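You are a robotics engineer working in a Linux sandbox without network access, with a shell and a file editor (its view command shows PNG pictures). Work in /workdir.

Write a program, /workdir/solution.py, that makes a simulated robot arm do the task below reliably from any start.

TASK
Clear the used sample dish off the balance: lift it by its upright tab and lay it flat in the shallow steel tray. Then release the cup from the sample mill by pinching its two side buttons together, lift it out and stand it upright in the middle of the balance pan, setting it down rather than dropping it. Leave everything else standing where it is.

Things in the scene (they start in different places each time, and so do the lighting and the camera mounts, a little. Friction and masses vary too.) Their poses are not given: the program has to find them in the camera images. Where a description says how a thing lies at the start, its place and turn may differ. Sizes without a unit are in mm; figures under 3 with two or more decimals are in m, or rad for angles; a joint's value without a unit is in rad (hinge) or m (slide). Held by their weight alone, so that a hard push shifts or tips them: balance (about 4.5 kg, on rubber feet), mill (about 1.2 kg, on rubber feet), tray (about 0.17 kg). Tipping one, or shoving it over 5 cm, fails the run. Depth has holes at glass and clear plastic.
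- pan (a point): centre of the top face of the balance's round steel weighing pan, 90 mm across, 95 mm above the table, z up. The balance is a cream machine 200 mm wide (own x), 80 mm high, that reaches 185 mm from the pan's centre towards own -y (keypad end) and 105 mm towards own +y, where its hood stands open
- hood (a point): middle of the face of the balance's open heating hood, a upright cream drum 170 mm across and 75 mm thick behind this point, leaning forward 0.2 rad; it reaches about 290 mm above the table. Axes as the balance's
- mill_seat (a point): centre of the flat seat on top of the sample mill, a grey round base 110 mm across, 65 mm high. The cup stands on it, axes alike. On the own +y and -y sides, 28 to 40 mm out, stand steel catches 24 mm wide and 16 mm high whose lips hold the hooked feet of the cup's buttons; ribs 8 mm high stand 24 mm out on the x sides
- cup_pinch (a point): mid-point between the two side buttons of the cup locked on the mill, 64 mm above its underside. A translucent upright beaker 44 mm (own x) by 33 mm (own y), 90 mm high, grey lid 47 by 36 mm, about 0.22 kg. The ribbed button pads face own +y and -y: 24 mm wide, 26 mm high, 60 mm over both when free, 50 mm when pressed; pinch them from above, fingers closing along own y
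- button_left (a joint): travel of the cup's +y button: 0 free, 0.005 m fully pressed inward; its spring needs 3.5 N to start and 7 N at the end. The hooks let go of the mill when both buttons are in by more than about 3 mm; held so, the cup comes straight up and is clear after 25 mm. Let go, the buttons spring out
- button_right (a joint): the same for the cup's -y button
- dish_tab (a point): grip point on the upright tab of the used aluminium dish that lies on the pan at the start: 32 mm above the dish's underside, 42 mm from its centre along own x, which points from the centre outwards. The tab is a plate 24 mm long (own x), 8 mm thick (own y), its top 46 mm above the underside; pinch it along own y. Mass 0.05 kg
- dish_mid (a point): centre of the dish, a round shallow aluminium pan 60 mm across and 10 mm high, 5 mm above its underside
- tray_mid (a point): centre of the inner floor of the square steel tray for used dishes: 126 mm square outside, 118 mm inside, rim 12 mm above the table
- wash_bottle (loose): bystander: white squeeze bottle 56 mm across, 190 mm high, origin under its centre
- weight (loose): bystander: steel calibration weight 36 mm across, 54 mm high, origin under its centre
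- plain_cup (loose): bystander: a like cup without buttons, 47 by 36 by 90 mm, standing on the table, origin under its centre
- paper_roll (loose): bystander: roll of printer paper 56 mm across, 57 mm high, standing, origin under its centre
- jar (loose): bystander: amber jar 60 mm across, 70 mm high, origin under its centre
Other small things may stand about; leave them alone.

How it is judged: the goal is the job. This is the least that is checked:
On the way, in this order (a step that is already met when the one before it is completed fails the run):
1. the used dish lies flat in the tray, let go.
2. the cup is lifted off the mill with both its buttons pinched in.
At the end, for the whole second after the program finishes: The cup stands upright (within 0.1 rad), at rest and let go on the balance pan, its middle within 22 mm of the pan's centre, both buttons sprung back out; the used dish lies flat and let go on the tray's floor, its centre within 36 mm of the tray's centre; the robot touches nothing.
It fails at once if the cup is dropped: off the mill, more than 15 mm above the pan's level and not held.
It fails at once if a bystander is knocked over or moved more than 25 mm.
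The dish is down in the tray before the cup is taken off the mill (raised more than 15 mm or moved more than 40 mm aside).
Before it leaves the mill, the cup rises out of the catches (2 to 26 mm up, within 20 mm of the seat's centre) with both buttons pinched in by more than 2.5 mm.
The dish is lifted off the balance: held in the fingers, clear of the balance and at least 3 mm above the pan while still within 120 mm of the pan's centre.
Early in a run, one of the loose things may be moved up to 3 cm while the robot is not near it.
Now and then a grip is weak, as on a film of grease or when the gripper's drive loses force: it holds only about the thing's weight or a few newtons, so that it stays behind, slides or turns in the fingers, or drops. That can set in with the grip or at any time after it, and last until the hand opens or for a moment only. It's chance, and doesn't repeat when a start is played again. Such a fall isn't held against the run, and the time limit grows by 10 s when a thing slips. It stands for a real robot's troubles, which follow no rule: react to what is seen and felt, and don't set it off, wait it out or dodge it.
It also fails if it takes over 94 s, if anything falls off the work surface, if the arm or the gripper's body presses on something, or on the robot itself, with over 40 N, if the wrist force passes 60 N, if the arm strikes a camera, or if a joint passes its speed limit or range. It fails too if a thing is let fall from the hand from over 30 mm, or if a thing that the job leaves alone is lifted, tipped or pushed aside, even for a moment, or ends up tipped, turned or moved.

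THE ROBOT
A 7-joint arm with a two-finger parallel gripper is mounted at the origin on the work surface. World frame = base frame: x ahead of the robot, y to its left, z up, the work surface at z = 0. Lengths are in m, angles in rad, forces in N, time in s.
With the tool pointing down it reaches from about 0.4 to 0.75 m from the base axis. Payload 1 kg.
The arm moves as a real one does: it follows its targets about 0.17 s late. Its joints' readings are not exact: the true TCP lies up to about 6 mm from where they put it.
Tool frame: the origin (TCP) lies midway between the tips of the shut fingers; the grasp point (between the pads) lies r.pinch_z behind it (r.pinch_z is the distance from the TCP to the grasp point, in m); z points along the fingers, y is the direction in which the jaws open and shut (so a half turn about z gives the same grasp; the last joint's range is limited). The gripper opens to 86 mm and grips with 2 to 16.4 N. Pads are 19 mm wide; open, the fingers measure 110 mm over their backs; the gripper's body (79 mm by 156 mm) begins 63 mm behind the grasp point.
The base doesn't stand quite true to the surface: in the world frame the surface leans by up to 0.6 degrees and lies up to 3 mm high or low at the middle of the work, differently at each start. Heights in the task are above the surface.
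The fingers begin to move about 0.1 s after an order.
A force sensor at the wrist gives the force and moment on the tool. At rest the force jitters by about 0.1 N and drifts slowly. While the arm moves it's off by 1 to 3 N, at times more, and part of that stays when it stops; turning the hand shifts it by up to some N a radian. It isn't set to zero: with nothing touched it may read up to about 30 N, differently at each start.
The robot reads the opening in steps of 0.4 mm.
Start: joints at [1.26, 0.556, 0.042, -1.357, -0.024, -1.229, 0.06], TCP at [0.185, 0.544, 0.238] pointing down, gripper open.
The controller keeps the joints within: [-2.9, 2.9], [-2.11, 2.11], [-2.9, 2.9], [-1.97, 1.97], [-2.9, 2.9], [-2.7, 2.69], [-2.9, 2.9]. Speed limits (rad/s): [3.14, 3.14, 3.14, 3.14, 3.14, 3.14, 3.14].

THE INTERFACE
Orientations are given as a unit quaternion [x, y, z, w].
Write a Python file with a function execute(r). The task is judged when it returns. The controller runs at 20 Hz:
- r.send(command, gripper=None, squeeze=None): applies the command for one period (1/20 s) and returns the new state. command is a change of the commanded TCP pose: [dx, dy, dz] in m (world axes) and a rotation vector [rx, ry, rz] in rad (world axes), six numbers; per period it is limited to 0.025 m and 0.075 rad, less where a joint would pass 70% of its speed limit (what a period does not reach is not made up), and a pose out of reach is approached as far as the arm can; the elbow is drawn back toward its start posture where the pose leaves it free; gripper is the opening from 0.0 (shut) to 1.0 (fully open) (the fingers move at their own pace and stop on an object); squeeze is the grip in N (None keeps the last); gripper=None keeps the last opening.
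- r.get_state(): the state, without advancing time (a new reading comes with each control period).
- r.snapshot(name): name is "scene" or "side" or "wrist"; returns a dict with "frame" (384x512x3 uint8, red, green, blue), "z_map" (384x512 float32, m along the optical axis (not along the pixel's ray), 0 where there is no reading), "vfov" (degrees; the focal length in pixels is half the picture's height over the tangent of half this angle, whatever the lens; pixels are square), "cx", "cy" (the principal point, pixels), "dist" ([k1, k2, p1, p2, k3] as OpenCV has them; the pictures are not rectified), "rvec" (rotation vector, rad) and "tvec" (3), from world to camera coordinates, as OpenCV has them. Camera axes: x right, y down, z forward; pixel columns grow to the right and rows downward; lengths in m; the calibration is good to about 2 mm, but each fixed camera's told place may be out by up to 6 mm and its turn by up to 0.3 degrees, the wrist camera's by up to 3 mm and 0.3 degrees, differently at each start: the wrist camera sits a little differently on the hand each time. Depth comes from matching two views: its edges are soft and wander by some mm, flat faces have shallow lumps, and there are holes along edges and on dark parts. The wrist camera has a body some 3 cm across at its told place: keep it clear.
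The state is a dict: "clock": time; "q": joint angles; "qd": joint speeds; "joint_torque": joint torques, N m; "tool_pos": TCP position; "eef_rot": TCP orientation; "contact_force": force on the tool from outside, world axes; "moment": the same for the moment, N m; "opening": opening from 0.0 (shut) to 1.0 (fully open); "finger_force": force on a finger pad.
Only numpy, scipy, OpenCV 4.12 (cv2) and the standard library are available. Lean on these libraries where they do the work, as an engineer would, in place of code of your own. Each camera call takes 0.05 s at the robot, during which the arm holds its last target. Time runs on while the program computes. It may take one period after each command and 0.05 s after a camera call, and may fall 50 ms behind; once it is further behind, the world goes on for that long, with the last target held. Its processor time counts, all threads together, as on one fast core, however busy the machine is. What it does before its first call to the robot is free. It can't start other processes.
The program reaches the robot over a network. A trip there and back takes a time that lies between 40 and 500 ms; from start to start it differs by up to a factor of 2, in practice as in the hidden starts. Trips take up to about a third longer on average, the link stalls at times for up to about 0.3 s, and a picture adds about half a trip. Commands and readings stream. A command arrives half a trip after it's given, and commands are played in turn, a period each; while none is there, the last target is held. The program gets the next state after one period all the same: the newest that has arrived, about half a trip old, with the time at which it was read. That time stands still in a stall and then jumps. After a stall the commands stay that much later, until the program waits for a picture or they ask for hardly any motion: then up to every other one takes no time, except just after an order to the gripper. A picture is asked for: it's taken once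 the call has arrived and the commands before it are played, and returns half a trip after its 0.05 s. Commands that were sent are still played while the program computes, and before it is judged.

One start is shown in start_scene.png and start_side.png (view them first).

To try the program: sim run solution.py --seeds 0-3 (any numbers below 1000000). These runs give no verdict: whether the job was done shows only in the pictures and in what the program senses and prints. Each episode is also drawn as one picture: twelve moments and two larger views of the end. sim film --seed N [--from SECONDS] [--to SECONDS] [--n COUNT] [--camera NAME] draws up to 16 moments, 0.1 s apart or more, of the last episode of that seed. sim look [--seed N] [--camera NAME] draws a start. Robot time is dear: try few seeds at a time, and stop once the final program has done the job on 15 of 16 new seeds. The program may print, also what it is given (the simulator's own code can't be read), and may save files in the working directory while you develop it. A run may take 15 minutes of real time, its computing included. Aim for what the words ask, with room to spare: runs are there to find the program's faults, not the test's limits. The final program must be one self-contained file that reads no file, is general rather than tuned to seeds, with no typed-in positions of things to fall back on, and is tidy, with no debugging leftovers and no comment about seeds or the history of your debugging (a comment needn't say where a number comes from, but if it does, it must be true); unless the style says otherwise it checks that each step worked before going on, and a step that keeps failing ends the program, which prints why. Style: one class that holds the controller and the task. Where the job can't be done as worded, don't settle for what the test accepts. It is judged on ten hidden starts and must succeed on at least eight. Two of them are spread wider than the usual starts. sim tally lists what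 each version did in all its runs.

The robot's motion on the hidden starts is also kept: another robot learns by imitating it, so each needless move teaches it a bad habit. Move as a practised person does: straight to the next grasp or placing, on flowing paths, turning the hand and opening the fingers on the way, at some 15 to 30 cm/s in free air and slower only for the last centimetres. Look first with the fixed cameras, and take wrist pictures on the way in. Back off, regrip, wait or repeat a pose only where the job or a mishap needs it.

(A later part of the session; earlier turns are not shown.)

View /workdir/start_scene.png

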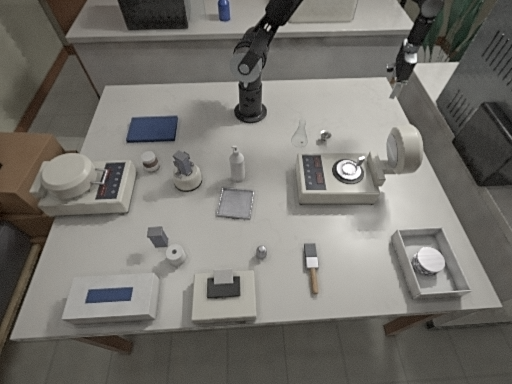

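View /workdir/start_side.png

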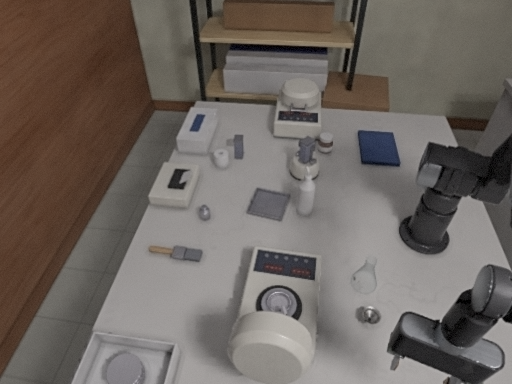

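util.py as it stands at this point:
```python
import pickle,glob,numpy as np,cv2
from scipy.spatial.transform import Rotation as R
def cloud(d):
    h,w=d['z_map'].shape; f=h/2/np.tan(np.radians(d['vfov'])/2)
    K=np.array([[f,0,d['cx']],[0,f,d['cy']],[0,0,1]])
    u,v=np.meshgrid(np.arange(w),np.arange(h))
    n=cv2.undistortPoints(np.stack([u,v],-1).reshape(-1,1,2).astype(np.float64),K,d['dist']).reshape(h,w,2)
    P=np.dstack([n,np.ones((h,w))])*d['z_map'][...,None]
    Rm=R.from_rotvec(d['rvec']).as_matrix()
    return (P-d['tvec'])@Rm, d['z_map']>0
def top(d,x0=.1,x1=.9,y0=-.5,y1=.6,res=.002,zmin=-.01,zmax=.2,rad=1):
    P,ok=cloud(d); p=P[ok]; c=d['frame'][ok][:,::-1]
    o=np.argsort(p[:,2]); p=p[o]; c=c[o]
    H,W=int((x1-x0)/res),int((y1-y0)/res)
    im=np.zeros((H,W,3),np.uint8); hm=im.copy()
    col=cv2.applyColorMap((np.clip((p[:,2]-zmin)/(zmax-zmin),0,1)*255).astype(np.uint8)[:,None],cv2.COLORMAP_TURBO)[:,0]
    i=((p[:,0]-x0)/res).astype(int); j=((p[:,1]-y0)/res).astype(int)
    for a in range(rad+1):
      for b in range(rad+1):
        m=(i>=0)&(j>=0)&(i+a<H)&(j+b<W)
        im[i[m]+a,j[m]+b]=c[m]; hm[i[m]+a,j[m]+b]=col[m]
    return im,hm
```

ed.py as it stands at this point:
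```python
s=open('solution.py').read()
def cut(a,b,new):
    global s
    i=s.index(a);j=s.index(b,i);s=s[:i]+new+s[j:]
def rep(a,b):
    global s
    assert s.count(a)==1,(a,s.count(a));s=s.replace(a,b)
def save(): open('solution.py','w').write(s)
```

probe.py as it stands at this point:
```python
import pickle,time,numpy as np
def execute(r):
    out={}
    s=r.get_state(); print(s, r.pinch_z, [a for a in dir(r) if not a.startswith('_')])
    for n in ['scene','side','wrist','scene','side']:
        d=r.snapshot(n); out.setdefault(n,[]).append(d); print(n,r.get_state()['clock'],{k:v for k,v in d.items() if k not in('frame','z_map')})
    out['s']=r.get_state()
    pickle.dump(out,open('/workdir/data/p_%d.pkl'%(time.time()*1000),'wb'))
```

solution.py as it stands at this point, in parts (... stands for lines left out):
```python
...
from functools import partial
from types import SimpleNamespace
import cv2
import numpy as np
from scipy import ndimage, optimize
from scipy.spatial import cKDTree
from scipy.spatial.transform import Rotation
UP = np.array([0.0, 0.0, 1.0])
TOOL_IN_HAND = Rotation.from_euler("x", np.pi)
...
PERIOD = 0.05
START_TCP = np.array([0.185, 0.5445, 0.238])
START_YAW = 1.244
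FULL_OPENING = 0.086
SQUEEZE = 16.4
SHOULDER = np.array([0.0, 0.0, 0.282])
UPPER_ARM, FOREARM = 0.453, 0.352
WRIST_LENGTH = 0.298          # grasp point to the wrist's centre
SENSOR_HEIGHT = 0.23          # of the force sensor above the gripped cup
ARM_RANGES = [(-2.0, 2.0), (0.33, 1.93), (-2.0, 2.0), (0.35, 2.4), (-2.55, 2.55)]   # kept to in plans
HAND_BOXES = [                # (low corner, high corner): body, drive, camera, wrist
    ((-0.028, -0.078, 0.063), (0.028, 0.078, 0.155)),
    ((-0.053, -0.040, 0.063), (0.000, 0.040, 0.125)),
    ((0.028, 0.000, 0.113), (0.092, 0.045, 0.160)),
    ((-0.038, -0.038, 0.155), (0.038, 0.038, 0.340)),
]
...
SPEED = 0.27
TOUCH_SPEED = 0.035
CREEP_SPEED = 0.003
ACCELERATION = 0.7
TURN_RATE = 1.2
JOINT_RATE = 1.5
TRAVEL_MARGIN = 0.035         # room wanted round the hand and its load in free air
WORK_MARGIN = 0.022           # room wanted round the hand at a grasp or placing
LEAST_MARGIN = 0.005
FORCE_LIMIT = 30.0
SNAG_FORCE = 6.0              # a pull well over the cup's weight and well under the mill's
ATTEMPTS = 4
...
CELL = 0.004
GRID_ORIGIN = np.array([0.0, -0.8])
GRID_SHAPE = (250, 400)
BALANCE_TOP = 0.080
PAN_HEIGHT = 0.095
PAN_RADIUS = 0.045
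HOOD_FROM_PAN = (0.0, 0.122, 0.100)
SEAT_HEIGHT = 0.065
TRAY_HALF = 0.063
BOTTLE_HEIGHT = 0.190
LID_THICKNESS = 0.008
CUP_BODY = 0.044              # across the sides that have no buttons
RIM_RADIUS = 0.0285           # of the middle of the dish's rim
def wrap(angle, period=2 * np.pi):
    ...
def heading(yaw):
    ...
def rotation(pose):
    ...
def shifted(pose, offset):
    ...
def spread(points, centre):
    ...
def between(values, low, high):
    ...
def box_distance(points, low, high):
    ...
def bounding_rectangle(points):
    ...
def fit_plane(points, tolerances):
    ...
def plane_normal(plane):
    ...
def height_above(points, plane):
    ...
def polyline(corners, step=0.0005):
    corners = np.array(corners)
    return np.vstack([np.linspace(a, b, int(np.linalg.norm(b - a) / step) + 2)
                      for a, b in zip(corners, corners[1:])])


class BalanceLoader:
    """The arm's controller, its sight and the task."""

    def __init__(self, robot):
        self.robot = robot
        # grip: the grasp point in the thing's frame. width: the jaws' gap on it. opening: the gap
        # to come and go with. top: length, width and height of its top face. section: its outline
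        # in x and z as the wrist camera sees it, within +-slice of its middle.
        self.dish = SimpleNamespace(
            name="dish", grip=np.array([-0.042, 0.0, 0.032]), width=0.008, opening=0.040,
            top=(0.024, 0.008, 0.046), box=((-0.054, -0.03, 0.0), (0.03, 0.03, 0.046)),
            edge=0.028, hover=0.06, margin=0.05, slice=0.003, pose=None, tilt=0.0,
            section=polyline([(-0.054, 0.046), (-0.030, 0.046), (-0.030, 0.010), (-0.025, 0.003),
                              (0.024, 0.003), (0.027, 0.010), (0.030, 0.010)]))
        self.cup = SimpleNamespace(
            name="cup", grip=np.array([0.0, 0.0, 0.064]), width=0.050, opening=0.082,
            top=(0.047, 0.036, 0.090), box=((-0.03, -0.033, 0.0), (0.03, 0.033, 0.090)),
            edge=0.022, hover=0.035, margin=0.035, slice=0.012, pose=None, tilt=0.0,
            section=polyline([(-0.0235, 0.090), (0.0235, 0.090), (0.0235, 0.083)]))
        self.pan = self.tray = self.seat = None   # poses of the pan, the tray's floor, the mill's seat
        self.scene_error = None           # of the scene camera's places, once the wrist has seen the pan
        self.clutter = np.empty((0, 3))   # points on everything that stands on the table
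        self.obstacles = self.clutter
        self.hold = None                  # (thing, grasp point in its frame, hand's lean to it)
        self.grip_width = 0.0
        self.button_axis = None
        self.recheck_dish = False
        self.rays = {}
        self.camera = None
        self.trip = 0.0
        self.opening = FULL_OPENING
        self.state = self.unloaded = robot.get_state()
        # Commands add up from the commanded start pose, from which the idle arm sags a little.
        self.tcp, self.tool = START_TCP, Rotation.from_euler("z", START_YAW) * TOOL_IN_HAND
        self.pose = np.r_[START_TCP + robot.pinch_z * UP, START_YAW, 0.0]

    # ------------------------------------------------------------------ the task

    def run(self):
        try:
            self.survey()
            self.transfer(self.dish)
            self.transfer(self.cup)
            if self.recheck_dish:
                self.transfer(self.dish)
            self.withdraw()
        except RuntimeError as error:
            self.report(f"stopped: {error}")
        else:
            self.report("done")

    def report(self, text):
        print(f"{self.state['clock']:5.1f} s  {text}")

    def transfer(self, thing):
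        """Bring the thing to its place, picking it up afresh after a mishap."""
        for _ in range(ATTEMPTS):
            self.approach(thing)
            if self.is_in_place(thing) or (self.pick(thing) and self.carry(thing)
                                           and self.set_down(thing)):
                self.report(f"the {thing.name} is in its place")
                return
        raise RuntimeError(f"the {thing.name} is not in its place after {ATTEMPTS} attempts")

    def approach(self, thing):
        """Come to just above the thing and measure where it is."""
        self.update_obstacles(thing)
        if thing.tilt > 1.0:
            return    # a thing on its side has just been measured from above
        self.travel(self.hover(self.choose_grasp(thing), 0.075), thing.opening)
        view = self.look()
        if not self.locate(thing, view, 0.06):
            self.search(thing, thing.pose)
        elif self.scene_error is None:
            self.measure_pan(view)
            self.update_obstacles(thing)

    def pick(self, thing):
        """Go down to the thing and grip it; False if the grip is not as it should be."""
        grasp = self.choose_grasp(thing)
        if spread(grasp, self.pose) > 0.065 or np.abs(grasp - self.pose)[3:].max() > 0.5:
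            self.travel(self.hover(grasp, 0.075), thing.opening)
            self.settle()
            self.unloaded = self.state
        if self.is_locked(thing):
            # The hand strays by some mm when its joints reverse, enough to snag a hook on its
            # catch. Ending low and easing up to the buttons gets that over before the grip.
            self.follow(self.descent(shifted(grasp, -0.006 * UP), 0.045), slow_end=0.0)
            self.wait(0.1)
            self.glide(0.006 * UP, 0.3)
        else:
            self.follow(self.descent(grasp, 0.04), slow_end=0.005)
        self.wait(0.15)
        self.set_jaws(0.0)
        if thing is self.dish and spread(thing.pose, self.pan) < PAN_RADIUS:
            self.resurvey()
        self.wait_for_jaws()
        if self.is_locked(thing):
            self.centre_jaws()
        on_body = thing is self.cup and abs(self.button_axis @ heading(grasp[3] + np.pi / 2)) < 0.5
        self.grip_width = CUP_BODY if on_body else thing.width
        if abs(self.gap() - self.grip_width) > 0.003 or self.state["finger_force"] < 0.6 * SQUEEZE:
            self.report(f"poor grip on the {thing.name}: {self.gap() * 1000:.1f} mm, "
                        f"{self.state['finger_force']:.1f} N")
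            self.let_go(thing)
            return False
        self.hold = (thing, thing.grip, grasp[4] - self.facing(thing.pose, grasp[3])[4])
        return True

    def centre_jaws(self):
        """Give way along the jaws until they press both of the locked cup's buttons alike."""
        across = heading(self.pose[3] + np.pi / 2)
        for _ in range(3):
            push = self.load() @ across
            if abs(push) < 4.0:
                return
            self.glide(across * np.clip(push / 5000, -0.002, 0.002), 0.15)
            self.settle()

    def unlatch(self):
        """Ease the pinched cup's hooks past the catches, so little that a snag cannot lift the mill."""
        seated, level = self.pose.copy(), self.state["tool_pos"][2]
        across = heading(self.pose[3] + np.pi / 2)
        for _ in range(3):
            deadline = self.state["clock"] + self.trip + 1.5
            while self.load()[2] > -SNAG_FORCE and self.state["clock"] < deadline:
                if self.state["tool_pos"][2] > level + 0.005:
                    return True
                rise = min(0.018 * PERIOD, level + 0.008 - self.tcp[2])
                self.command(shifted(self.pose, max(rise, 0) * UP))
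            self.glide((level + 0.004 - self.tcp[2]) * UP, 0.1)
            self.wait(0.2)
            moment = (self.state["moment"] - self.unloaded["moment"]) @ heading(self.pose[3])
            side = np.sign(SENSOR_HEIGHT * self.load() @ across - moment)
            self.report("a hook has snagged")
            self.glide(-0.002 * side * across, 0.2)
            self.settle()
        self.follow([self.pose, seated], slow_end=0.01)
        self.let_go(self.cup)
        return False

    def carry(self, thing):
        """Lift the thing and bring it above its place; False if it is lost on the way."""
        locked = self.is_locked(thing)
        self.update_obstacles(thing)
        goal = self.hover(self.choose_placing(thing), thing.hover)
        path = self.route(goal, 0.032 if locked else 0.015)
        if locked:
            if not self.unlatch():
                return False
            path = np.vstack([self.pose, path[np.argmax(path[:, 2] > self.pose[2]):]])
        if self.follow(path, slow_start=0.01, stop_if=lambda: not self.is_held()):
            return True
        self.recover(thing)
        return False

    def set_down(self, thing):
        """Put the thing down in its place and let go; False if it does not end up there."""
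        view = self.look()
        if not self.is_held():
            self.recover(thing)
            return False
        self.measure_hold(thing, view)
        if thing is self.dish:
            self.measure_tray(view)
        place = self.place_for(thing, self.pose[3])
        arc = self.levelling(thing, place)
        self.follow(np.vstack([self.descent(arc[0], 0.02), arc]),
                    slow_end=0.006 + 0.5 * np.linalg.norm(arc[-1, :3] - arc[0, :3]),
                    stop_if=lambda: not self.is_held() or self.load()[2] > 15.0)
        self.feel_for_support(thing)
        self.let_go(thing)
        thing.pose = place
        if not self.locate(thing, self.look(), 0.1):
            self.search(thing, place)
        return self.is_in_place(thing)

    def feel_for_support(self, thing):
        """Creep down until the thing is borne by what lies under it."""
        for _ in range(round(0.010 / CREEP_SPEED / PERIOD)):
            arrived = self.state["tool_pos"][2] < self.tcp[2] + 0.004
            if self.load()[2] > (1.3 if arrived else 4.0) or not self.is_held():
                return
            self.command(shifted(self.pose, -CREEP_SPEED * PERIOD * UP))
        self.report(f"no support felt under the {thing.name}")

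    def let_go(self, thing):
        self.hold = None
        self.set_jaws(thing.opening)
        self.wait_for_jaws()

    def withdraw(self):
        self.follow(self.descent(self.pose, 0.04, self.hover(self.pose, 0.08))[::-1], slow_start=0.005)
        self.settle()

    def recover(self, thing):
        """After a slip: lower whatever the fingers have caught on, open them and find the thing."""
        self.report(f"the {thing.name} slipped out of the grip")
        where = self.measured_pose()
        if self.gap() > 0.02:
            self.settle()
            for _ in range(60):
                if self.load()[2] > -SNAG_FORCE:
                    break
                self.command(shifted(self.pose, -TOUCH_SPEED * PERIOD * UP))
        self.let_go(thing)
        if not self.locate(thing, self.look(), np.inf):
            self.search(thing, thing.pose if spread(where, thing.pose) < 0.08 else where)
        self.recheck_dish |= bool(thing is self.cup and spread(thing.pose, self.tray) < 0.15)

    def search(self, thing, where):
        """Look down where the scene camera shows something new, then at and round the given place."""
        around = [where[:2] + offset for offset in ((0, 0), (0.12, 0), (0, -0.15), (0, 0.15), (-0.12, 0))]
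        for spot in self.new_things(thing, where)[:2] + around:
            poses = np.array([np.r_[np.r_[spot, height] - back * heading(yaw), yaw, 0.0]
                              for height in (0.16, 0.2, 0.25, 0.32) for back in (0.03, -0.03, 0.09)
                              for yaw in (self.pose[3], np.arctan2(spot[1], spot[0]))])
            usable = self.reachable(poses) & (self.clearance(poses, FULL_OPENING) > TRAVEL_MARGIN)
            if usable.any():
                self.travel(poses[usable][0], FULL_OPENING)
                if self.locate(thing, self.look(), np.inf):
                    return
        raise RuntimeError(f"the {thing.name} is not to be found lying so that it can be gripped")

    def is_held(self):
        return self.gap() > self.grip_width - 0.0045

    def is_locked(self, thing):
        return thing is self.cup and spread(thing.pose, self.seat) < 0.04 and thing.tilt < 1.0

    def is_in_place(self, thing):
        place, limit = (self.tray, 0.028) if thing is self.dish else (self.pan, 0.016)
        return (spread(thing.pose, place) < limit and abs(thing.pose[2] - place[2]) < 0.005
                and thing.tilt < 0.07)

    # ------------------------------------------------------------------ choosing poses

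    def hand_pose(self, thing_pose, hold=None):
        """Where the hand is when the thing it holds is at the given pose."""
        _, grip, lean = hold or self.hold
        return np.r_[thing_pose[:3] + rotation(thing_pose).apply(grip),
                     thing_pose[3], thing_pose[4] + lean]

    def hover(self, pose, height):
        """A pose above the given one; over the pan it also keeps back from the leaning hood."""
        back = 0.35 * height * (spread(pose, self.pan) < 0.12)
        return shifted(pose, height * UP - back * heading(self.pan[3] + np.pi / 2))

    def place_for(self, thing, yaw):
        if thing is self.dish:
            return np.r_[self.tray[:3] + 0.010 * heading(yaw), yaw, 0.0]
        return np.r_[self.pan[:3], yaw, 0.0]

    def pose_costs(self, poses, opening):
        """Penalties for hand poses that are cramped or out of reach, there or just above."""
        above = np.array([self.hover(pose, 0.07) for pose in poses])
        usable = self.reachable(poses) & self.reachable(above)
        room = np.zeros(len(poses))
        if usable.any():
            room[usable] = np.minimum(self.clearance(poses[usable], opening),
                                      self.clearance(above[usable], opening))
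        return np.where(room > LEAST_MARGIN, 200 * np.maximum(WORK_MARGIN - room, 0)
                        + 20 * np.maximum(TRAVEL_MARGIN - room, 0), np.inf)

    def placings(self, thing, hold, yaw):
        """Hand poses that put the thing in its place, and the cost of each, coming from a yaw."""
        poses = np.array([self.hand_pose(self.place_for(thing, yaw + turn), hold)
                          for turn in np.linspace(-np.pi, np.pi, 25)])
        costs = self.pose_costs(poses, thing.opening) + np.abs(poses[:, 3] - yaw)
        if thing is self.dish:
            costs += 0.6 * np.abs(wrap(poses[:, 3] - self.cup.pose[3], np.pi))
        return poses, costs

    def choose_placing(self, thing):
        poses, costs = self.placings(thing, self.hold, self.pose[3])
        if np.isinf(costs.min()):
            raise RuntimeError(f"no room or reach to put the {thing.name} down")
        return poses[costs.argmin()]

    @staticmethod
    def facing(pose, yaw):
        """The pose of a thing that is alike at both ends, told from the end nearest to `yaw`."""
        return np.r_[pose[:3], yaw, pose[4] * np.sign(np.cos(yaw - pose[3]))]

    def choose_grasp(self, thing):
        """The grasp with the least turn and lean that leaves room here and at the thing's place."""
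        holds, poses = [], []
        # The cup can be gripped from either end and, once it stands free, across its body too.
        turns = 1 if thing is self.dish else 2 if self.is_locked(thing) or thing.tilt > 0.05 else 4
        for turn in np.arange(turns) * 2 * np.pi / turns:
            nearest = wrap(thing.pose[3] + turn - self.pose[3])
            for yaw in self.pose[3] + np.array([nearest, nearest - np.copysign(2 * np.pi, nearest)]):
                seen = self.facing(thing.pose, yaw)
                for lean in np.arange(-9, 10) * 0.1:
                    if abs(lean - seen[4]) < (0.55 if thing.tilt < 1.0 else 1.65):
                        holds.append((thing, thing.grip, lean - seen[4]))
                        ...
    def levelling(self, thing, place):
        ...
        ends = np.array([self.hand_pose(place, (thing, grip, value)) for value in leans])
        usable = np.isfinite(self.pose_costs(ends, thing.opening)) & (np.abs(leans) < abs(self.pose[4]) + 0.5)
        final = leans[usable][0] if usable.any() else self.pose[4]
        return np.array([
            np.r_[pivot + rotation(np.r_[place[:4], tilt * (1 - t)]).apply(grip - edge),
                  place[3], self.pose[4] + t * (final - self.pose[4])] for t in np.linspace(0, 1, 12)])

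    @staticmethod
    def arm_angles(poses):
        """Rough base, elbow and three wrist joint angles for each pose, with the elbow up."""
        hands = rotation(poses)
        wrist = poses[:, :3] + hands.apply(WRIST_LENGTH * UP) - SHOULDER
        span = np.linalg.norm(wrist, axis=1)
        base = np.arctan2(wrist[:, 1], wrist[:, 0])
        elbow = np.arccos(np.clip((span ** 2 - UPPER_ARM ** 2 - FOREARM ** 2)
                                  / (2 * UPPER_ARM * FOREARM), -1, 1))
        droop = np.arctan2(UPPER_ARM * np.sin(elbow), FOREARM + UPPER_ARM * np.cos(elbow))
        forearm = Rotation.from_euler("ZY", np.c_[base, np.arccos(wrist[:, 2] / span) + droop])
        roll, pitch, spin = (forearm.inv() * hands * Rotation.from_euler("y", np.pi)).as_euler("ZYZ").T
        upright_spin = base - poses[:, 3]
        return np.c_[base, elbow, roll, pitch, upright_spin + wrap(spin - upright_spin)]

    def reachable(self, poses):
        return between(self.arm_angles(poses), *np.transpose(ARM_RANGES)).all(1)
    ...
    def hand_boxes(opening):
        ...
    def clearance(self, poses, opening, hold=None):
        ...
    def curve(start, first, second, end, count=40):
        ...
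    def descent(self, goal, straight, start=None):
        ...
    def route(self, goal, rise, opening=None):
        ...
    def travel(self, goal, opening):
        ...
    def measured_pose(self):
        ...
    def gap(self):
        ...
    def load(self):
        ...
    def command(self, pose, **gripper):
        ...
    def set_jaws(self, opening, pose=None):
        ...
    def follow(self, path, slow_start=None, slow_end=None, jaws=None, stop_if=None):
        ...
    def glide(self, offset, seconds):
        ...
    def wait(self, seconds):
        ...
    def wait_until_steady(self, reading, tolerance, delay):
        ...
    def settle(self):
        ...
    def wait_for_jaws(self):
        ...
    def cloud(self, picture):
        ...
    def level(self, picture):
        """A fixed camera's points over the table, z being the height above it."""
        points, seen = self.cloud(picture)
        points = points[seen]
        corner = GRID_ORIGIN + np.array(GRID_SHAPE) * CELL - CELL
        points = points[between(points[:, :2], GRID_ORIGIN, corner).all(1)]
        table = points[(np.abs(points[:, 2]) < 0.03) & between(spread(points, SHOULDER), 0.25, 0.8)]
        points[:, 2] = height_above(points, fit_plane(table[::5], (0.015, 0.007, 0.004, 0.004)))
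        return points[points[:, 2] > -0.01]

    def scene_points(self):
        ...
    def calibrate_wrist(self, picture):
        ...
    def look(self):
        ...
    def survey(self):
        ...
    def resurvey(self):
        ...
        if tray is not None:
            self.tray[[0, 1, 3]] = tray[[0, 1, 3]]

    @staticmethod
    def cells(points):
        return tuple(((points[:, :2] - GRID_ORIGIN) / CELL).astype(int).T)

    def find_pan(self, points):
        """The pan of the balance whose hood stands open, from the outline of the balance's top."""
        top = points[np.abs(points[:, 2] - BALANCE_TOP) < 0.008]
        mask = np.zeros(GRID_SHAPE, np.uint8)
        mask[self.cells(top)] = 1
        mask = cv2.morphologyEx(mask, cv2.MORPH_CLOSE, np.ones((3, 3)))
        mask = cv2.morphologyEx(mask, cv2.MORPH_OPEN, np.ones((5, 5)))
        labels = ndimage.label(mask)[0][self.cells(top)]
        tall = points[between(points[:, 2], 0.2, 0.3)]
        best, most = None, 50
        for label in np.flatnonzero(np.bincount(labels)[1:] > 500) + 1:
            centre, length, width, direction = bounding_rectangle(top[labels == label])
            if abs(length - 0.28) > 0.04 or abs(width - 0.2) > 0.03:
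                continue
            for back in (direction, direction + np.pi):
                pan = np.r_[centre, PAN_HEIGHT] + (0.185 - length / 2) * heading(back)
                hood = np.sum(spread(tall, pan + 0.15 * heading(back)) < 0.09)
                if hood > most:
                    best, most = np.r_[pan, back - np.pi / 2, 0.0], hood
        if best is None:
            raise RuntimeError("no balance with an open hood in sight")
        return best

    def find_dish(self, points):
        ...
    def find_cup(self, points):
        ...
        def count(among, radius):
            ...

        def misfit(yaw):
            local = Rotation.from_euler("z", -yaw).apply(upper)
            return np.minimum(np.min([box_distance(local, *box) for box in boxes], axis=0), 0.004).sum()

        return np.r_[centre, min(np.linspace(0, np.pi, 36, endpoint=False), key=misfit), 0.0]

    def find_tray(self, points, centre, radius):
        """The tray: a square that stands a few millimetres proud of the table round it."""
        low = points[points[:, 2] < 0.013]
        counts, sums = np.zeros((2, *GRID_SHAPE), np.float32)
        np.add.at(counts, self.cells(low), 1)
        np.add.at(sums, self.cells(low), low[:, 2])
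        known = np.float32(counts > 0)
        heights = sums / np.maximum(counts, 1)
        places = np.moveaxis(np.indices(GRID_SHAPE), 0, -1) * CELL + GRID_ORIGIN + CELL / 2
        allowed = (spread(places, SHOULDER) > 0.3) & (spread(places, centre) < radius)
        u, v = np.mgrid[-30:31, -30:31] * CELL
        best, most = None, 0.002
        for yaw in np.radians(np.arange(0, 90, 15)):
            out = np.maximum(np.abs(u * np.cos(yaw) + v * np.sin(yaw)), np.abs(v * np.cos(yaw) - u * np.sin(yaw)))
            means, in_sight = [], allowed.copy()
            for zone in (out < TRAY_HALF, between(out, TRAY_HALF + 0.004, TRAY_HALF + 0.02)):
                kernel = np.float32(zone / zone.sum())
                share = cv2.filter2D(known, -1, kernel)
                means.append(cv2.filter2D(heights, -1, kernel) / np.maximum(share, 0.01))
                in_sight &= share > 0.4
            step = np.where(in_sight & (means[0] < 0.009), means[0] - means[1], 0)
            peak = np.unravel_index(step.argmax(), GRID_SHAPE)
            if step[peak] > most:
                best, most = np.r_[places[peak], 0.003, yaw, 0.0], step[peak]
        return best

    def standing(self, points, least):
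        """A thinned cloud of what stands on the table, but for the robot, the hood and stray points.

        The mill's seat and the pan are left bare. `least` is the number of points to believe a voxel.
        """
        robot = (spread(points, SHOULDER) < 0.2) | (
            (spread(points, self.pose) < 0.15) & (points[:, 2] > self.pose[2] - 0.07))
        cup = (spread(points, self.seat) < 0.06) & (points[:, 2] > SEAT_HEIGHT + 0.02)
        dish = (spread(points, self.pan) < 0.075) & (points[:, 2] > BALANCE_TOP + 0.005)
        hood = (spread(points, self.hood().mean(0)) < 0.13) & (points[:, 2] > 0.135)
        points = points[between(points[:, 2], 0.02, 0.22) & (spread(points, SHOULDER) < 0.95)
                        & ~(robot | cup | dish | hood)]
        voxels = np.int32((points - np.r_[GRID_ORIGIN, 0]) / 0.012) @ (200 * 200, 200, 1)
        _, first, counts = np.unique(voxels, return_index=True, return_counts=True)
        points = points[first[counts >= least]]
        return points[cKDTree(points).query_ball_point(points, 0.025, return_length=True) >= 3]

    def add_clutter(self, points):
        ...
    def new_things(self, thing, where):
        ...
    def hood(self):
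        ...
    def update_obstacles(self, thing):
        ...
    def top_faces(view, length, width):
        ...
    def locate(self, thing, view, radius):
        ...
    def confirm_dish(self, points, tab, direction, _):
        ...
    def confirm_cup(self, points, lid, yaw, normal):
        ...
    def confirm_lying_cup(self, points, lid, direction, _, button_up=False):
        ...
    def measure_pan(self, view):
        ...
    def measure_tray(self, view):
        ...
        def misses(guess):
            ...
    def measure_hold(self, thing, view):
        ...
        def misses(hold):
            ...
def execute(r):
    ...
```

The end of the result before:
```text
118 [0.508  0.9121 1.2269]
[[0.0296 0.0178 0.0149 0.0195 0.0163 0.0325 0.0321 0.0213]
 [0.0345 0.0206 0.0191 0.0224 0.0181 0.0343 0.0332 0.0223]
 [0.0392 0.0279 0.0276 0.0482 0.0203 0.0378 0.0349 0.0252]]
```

```bash
cd /workdir; sed -i "s/\['scene','side','wrist','scene','side'\]/['scene','side','wrist']/" probe.py; sim run probe.py --seeds 200-223 | tail -1; cat > off2.py <<'E'
from util import *
import solution as S
class Fake:
    pinch_z=.0115
    def __init__(s,D):s.D=D
    def get_state(s):return s.D['s']
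    def snapshot(s,n):return s.D[n][0]
np.set_printoptions(precision=3,suppress=True,linewidth=200)
ims=[]
for f in sorted(glob.glob('data/p_*'))[8:]:
    D=pickle.load(open(f,'rb'));b=S.BalanceLoader(Fake(D))
    try:b.survey()
    except RuntimeError as e:print(f,e);continue
    P=b.level(D['scene'][0]);rest=P[S.spread(P,b.tray)>.1];rest2=P[S.spread(P,b.seat)>.08]
    try:c2=b.find_cup(rest2)
    except RuntimeError:c2=None
    ts=b.find_tray(b.level(D['side'][0]),S.SHOULDER,.85)
    ntab=np.sum(S.between(S.spread(P,b.pan),.015,.068)&S.between(P[:,2]-.095,.018,.052))
    print(b.pan[[0,1,3]],'%.2f'%(b.dish.pose[3]-b.pan[3]),ntab,'r %.2f %.2f'%(np.hypot(*b.seat[:2]),np.hypot(*b.tray[:2])),'2nd tray',b.find_tray(rest,S.SHOULDER,.85),'2nd cup',c2,'side',None if ts is None else round(S.spread(ts,b.tray),3))
    d=D['scene'][0];im=d['frame'][...,::-1].copy();fo=192/np.tan(np.radians(d['vfov'])/2);K=np.array([[fo,0,d['cx']],[0,fo,d['cy']],[0,0,1]])
    pr=lambda p:tuple(np.int32(cv2.projectPoints(np.array([p]),d['rvec'],d['tvec'],K,d['dist'])[0].ravel()).tolist())
    cv2.circle(im,pr(b.tray[:3]),2,(0,0,255),-1);cv2.circle(im,pr(b.dish.pose[:3]-.042*S.heading(b.dish.pose[3])+.04*S.UP),2,(0,255,0),-1);cv2.circle(im,pr(b.pan[:3]),2,(0,0,255),-1)
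    c=b.seat[:3]+.09*S.UP;h=.03*S.heading(b.seat[3]+np.pi/2);cv2.line(im,pr(c-h),pr(c+h),(0,255,255))
    ims.append(cv2.resize(im[120:280,130:400],None,fx=1.7,fy=1.7))
cv2.imwrite('m.png',np.vstack([np.hstack(ims[i:i+4]) for i in range(0,len(ims)-3,4)]))
E
python3 off2.py
```

View /workdir/m.png

```text
24 run
[ 0.608  0.118 -0.11 ] 0.61 40 r 0.48 0.63 2nd tray None 2nd cup None side 0.004
[0.464 0.33  0.073] -0.95 20 r 0.62 0.51 2nd tray [0.006 0.482 0.003 0.    0.   ] 2nd cup None side 0.06
[0.524 0.262 0.043] 0.82 42 r 0.58 0.63 2nd tray None 2nd cup None side 0.012
[ 0.628  0.137 -0.111] -1.06 40 r 0.56 0.69 2nd tray None 2nd cup None side 0.0
[ 0.628  0.189 -0.11 ] 0.13 32 r 0.62 0.62 2nd tray [ 0.298 -0.074  0.003  0.524  0.   ] 2nd cup None side 0.539
[0.422 0.191 0.034] -0.19 15 r 0.67 0.50 2nd tray None 2nd cup None side 0.014
[ 0.653  0.124 -0.085] 0.41 40 r 0.61 0.49 2nd tray [0.098 0.518 0.003 1.309 0.   ] 2nd cup None side 0.02
[ 0.497  0.186 -0.124] -0.72 27 r 0.54 0.70 2nd tray None 2nd cup None side 0.051
[ 0.612  0.142 -0.177] -0.70 42 r 0.70 0.57 2nd tray [ 0.794 -0.058  0.003  0.     0.   ] 2nd cup None side 0.004
[0.617 0.163 0.013] -0.91 37 r 0.72 0.59 2nd tray None 2nd cup None side 0.009
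[0.501 0.291 0.063] -1.19 25 r 0.51 0.68 2nd tray [0.67  0.522 0.003 1.309 0.   ] 2nd cup None side 0.004
[0.475 0.181 0.038] 1.09 50 r 0.57 0.62 2nd tray [0.002 0.346 0.003 0.    0.   ] 2nd cup None side 0.043
[0.605 0.29  0.112] -0.34 23 r 0.60 0.44 2nd tray [ 0.466 -0.118  0.003  0.     0.   ] 2nd cup None side 0.0
[ 0.568  0.224 -0.036] -0.13 21 r 0.49 0.70 2nd tray None 2nd cup None side 0.008
[0.536 0.248 0.156] 0.47 42 r 0.52 0.71 2nd tray [0.006 0.602 0.003 0.    0.   ] 2nd cup None side 0.013
[0.576 0.331 0.165] 0.11 37 r 0.52 0.51 2nd tray None 2nd cup None side 0.011
[0.539 0.299 0.043] -0.32 24 r 0.62 0.47 2nd tray [ 0.434 -0.078  0.003  1.047  0.   ] 2nd cup None side 0.028
[0.586 0.239 0.084] 0.41 31 r 0.70 0.54 2nd tray None 2nd cup None side 0.008
[0.554 0.261 0.184] 1.08 44 r 0.68 0.48 2nd tray None 2nd cup None side 0.009
[0.562 0.215 0.05 ] 0.20 29 r 0.61 0.62 2nd tray [ 0.234 -0.382  0.003  0.     0.   ] 2nd cup None side 0.478
[0.641 0.137 0.148] 0.56 47 r 0.50 0.63 2nd tray None 2nd cup None side 0.004
[0.605 0.229 0.063] 0.95 50 r 0.50 0.70 2nd tray None 2nd cup None side 0.041
[0.509 0.258 0.165] 0.11 37 r 0.69 0.46 2nd tray None 2nd cup None side 0.02
[ 0.505  0.197 -0.051] 0.56 30 r 0.67 0.42 2nd tray None 2nd cup None side 0.052
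```

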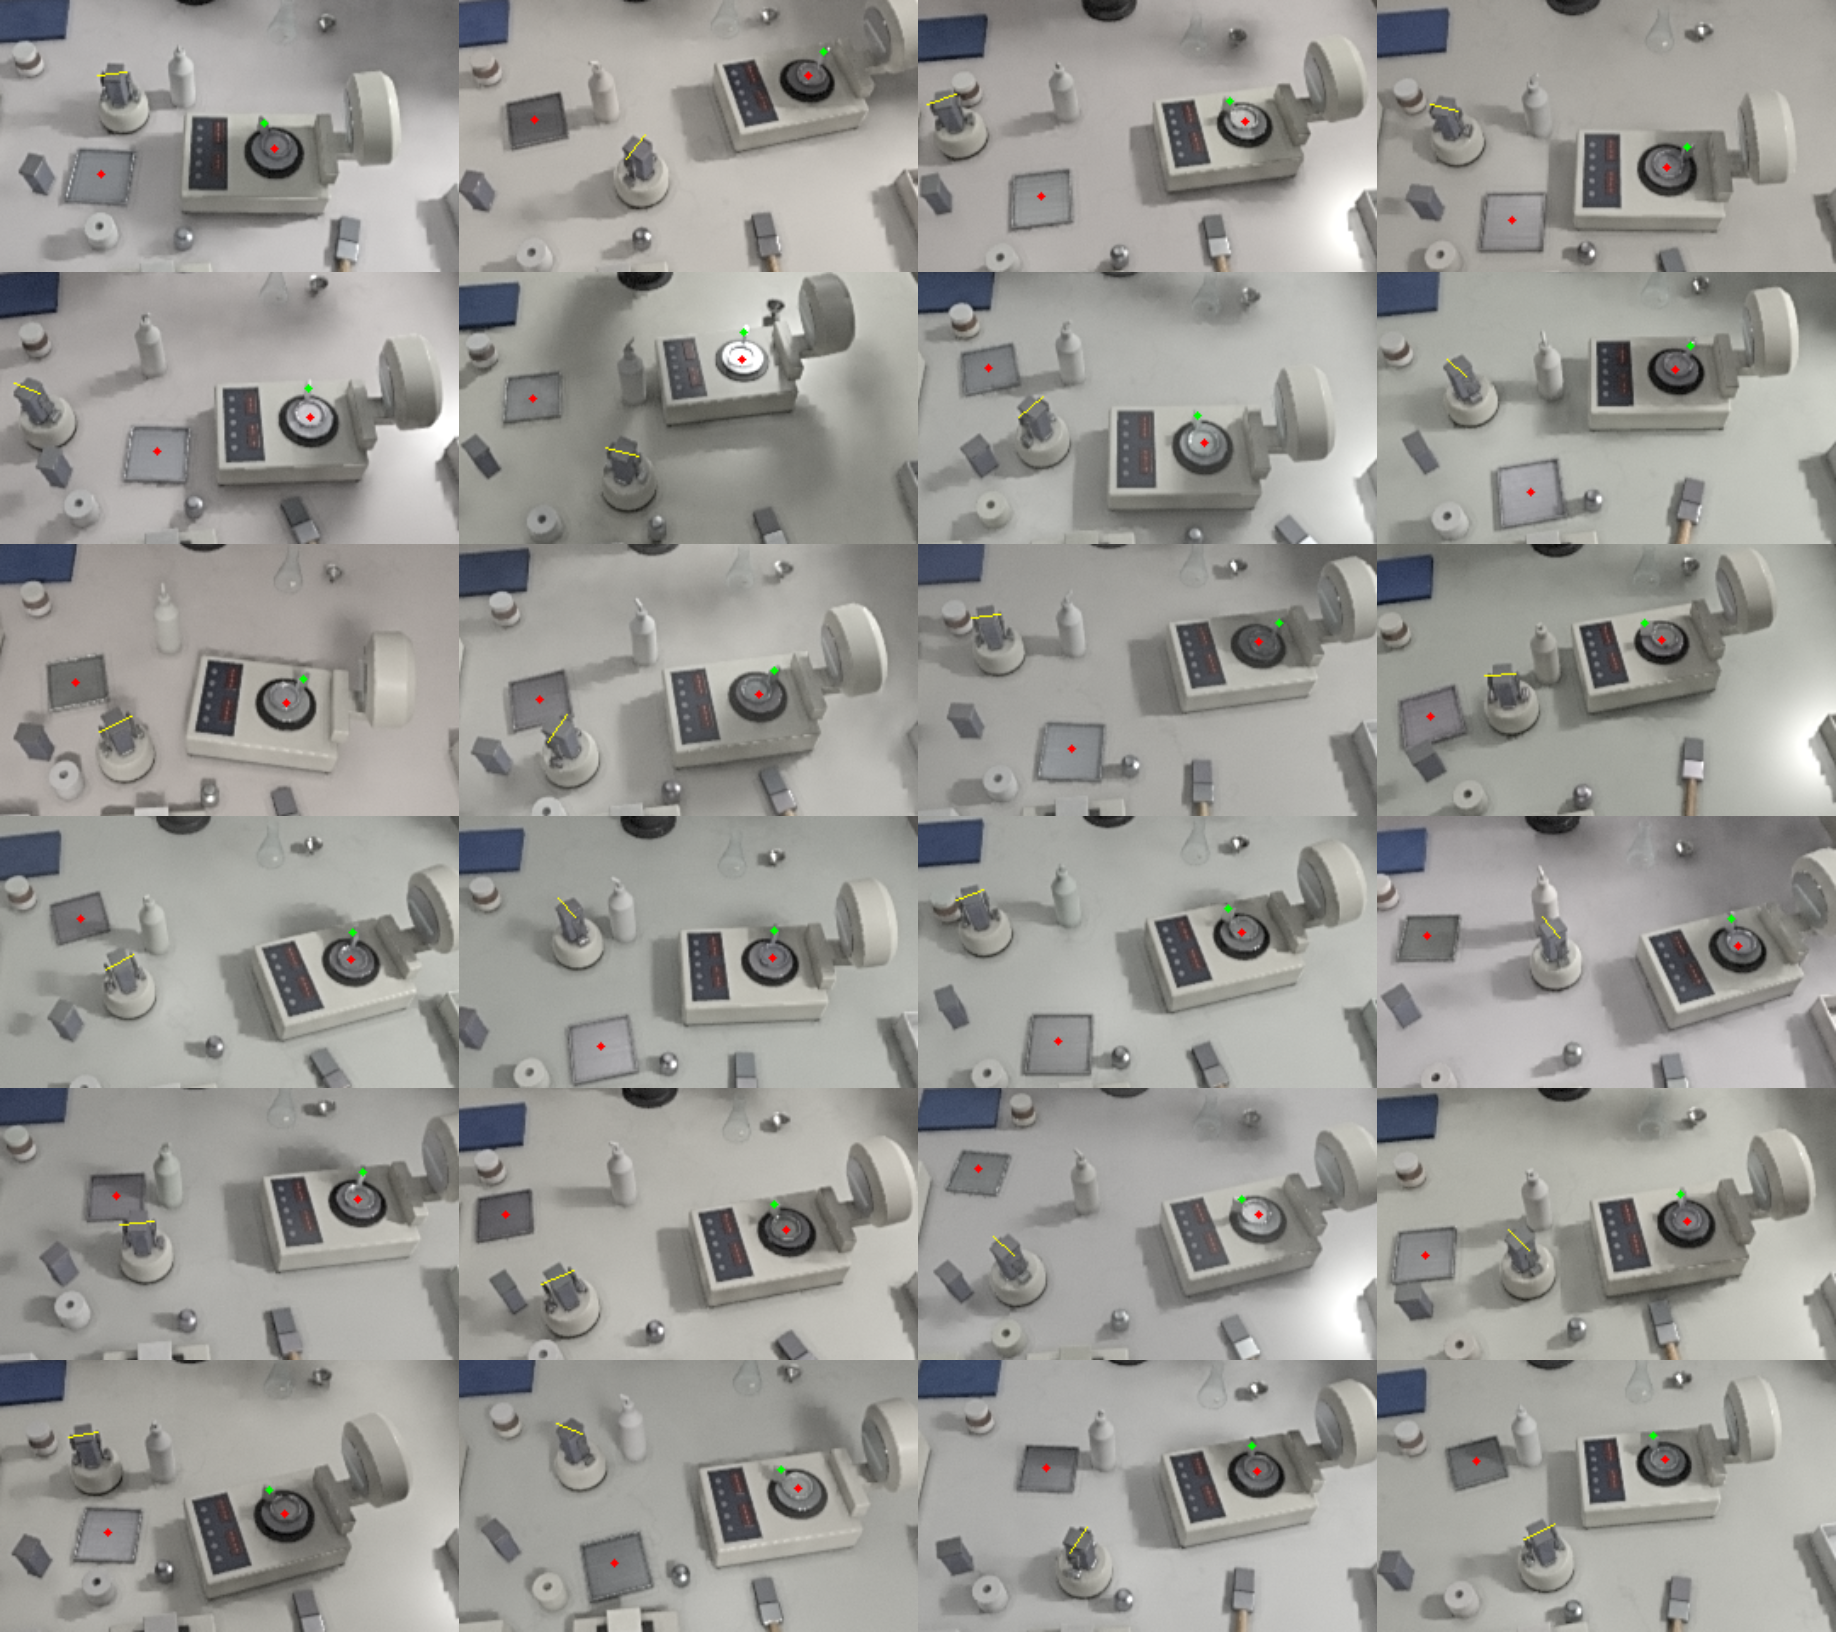

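```bash
cd /workdir; python3 - <<'E'
from ed import *
import ed
cut("    def find_tray(","    def standing(",'''    def find_tray(self, picture, points, centre, radius):
        """The tray: a square with a sharp outline that stands a few millimetres proud of the table."""
        grey = cv2.cvtColor(picture["frame"], cv2.COLOR_RGB2GRAY).astype(np.float32)
        contrast = cv2.morphologyEx(np.log(grey + 10), cv2.MORPH_GRADIENT, np.ones((3, 3)))
        raw, seen = self.cloud(picture)
        seen &= (np.abs(raw[..., 2]) < 0.03) & self.on_grid(raw)
        edges = self.cell_means(raw[seen], np.minimum(contrast[seen], 0.25))
        low = points[points[:, 2] < 0.013]
        heights = self.cell_means(low, low[:, 2])
        places = np.moveaxis(np.indices(GRID_SHAPE), 0, -1) * CELL + GRID_ORIGIN + CELL / 2
        allowed = (spread(places, SHOULDER) > 0.3) & (spread(places, centre) < radius)

        def mean_over(zone, layer):
            values, known = (cv2.filter2D(part, -1, np.float32(zone / zone.sum())) for part in layer)
            return np.where(known > 0.4, values / np.maximum(known, 0.4), np.nan)

        u, v = np.mgrid[-30:31, -30:31] * CELL
        best, most = None, 1e-4
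        for yaw in np.radians(np.arange(0, 90, 15)):
            out = np.maximum(np.abs(u * np.cos(yaw) + v * np.sin(yaw)),
                             np.abs(v * np.cos(yaw) - u * np.sin(yaw))) - TRAY_HALF
            inside = mean_over(out < 0, heights)
            step = inside - mean_over(between(out, 0.004, 0.02), heights)
            outline = mean_over(between(out, -0.008, 0.004), edges) - 0.07
            scores = np.nan_to_num(step.clip(min=0) * outline) * (allowed & (inside < 0.009))
            peak = np.unravel_index(scores.argmax(), GRID_SHAPE)
            if scores[peak] > most:
                best, most = np.r_[places[peak], 0.003, yaw, 0.0], scores[peak]
                self.dbg = (scores[peak] * 1e4, step[peak] * 1e3, outline[peak])
        return best

''')
rep("    def find_pan(",'''    @staticmethod
    def on_grid(points):
        return between(points[..., :2], GRID_ORIGIN, GRID_ORIGIN + CELL * (np.array(GRID_SHAPE) - 1)).all(-1)

    def cell_means(self, points, values):
        """Maps of the mean value in each cell of the table, and of the cells that have one."""
        counts, sums = np.zeros((2, *GRID_SHAPE), np.float32)
        np.add.at(counts, self.cells(points), 1)
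        np.add.at(sums, self.cells(points), values)
        return sums / np.maximum(counts, 1), np.float32(counts > 0)

    def find_pan(''')
rep("""        points = points[seen]
        corner = GRID_ORIGIN + np.array(GRID_SHAPE) * CELL - CELL
        points = points[between(points[:, :2], GRID_ORIGIN, corner).all(1)]
""","        points = points[seen & self.on_grid(points)]\n")
save()
E
cat > off3.py <<'E'
from util import *
import solution as S
np.set_printoptions(precision=2,suppress=True,linewidth=200)
class Fake:
    pinch_z=.0115
    def get_state(s):return {}
for f in sorted(glob.glob('data/p_*')):
    D=pickle.load(open(f,'rb'));b=S.BalanceLoader(Fake());d=D['scene'][0];P=b.level(d)
    t=b.find_tray(d,P,S.SHOULDER,.85);a=b.dbg;b.dbg=(0,);t2=b.find_tray(d,P[S.spread(P,t)>.11],S.SHOULDER,.85);print(t[:2],np.array(a),np.array(b.dbg),t2)
E
python3 off3.py
```

```text
[ 0.44 -0.36] [7.01 4.19 0.17] [0] None
[ 0.39 -0.29] [7.45 4.45 0.17] [0] None
[ 0.47 -0.35] [6.92 4.16 0.17] [0] None
[ 0.54 -0.31] [5.58 3.53 0.16] [0] None
[ 0.65 -0.11] [6.04 3.85 0.16] [0] None
[ 0.57 -0.32] [6.32 3.98 0.16] [0] None
[ 0.63 -0.23] [4.64 2.86 0.16] [0] None
[ 0.41 -0.32] [6.17 4.04 0.15] [0] None
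[ 0.59 -0.24] [5.56 3.64 0.15] [0] None
[ 0.43 -0.27] [7.04 4.22 0.17] [0] None
[ 0.61 -0.19] [6.89 4.17 0.17] [0] None
[ 0.67 -0.18] [5.11 3.32 0.15] [0] None
[ 0.61 -0.12] [6.51 4.04 0.16] [1.51 1.99 0.08] [0.72 0.15 0.   0.52 0.  ]
[ 0.41 -0.29] [5.65 3.59 0.16] [1.05 1.42 0.07] [ 0.77 -0.08  0.    1.31  0.  ]
[ 0.37 -0.33] [6.51 4.04 0.16] [0] None
[ 0.69 -0.14] [7.38 4.63 0.16] [0] None
[ 0.48 -0.29] [6.13 3.73 0.16] [0] None
[ 0.51 -0.29] [6.85 4.66 0.15] [0] None
[ 0.67 -0.13] [6.27 4.25 0.15] [0] None
[ 0.53 -0.33] [6.16 3.94 0.16] [0] None
[ 0.33 -0.29] [5.67 3.44 0.16] [0] None
[ 0.69 -0.13] [6.29 4.03 0.16] [0] None
[ 0.69 -0.15] [5.53 3.68 0.15] [0] None
[ 0.39 -0.32] [6.14 3.87 0.16] [0] None
[ 0.42 -0.21] [6.06 3.83 0.16] [0] None
[ 0.4  -0.37] [5.53 3.4  0.16] [1.16 1.57 0.07] [ 0.67 -0.27  0.    0.26  0.  ]
[ 0.32 -0.37] [7.67 4.58 0.17] [0] None
[ 0.52 -0.34] [6.23 3.73 0.17] [1.09 1.99 0.05] [ 0.23 -0.39  0.    0.    0.  ]
[ 0.59 -0.23] [5.6  3.44 0.16] [0] None
[ 0.69 -0.15] [6.35 3.82 0.17] [0] None
[ 0.41 -0.19] [5.61 3.48 0.16] [0] None
[ 0.36 -0.22] [5.89 3.76 0.16] [0] None
```

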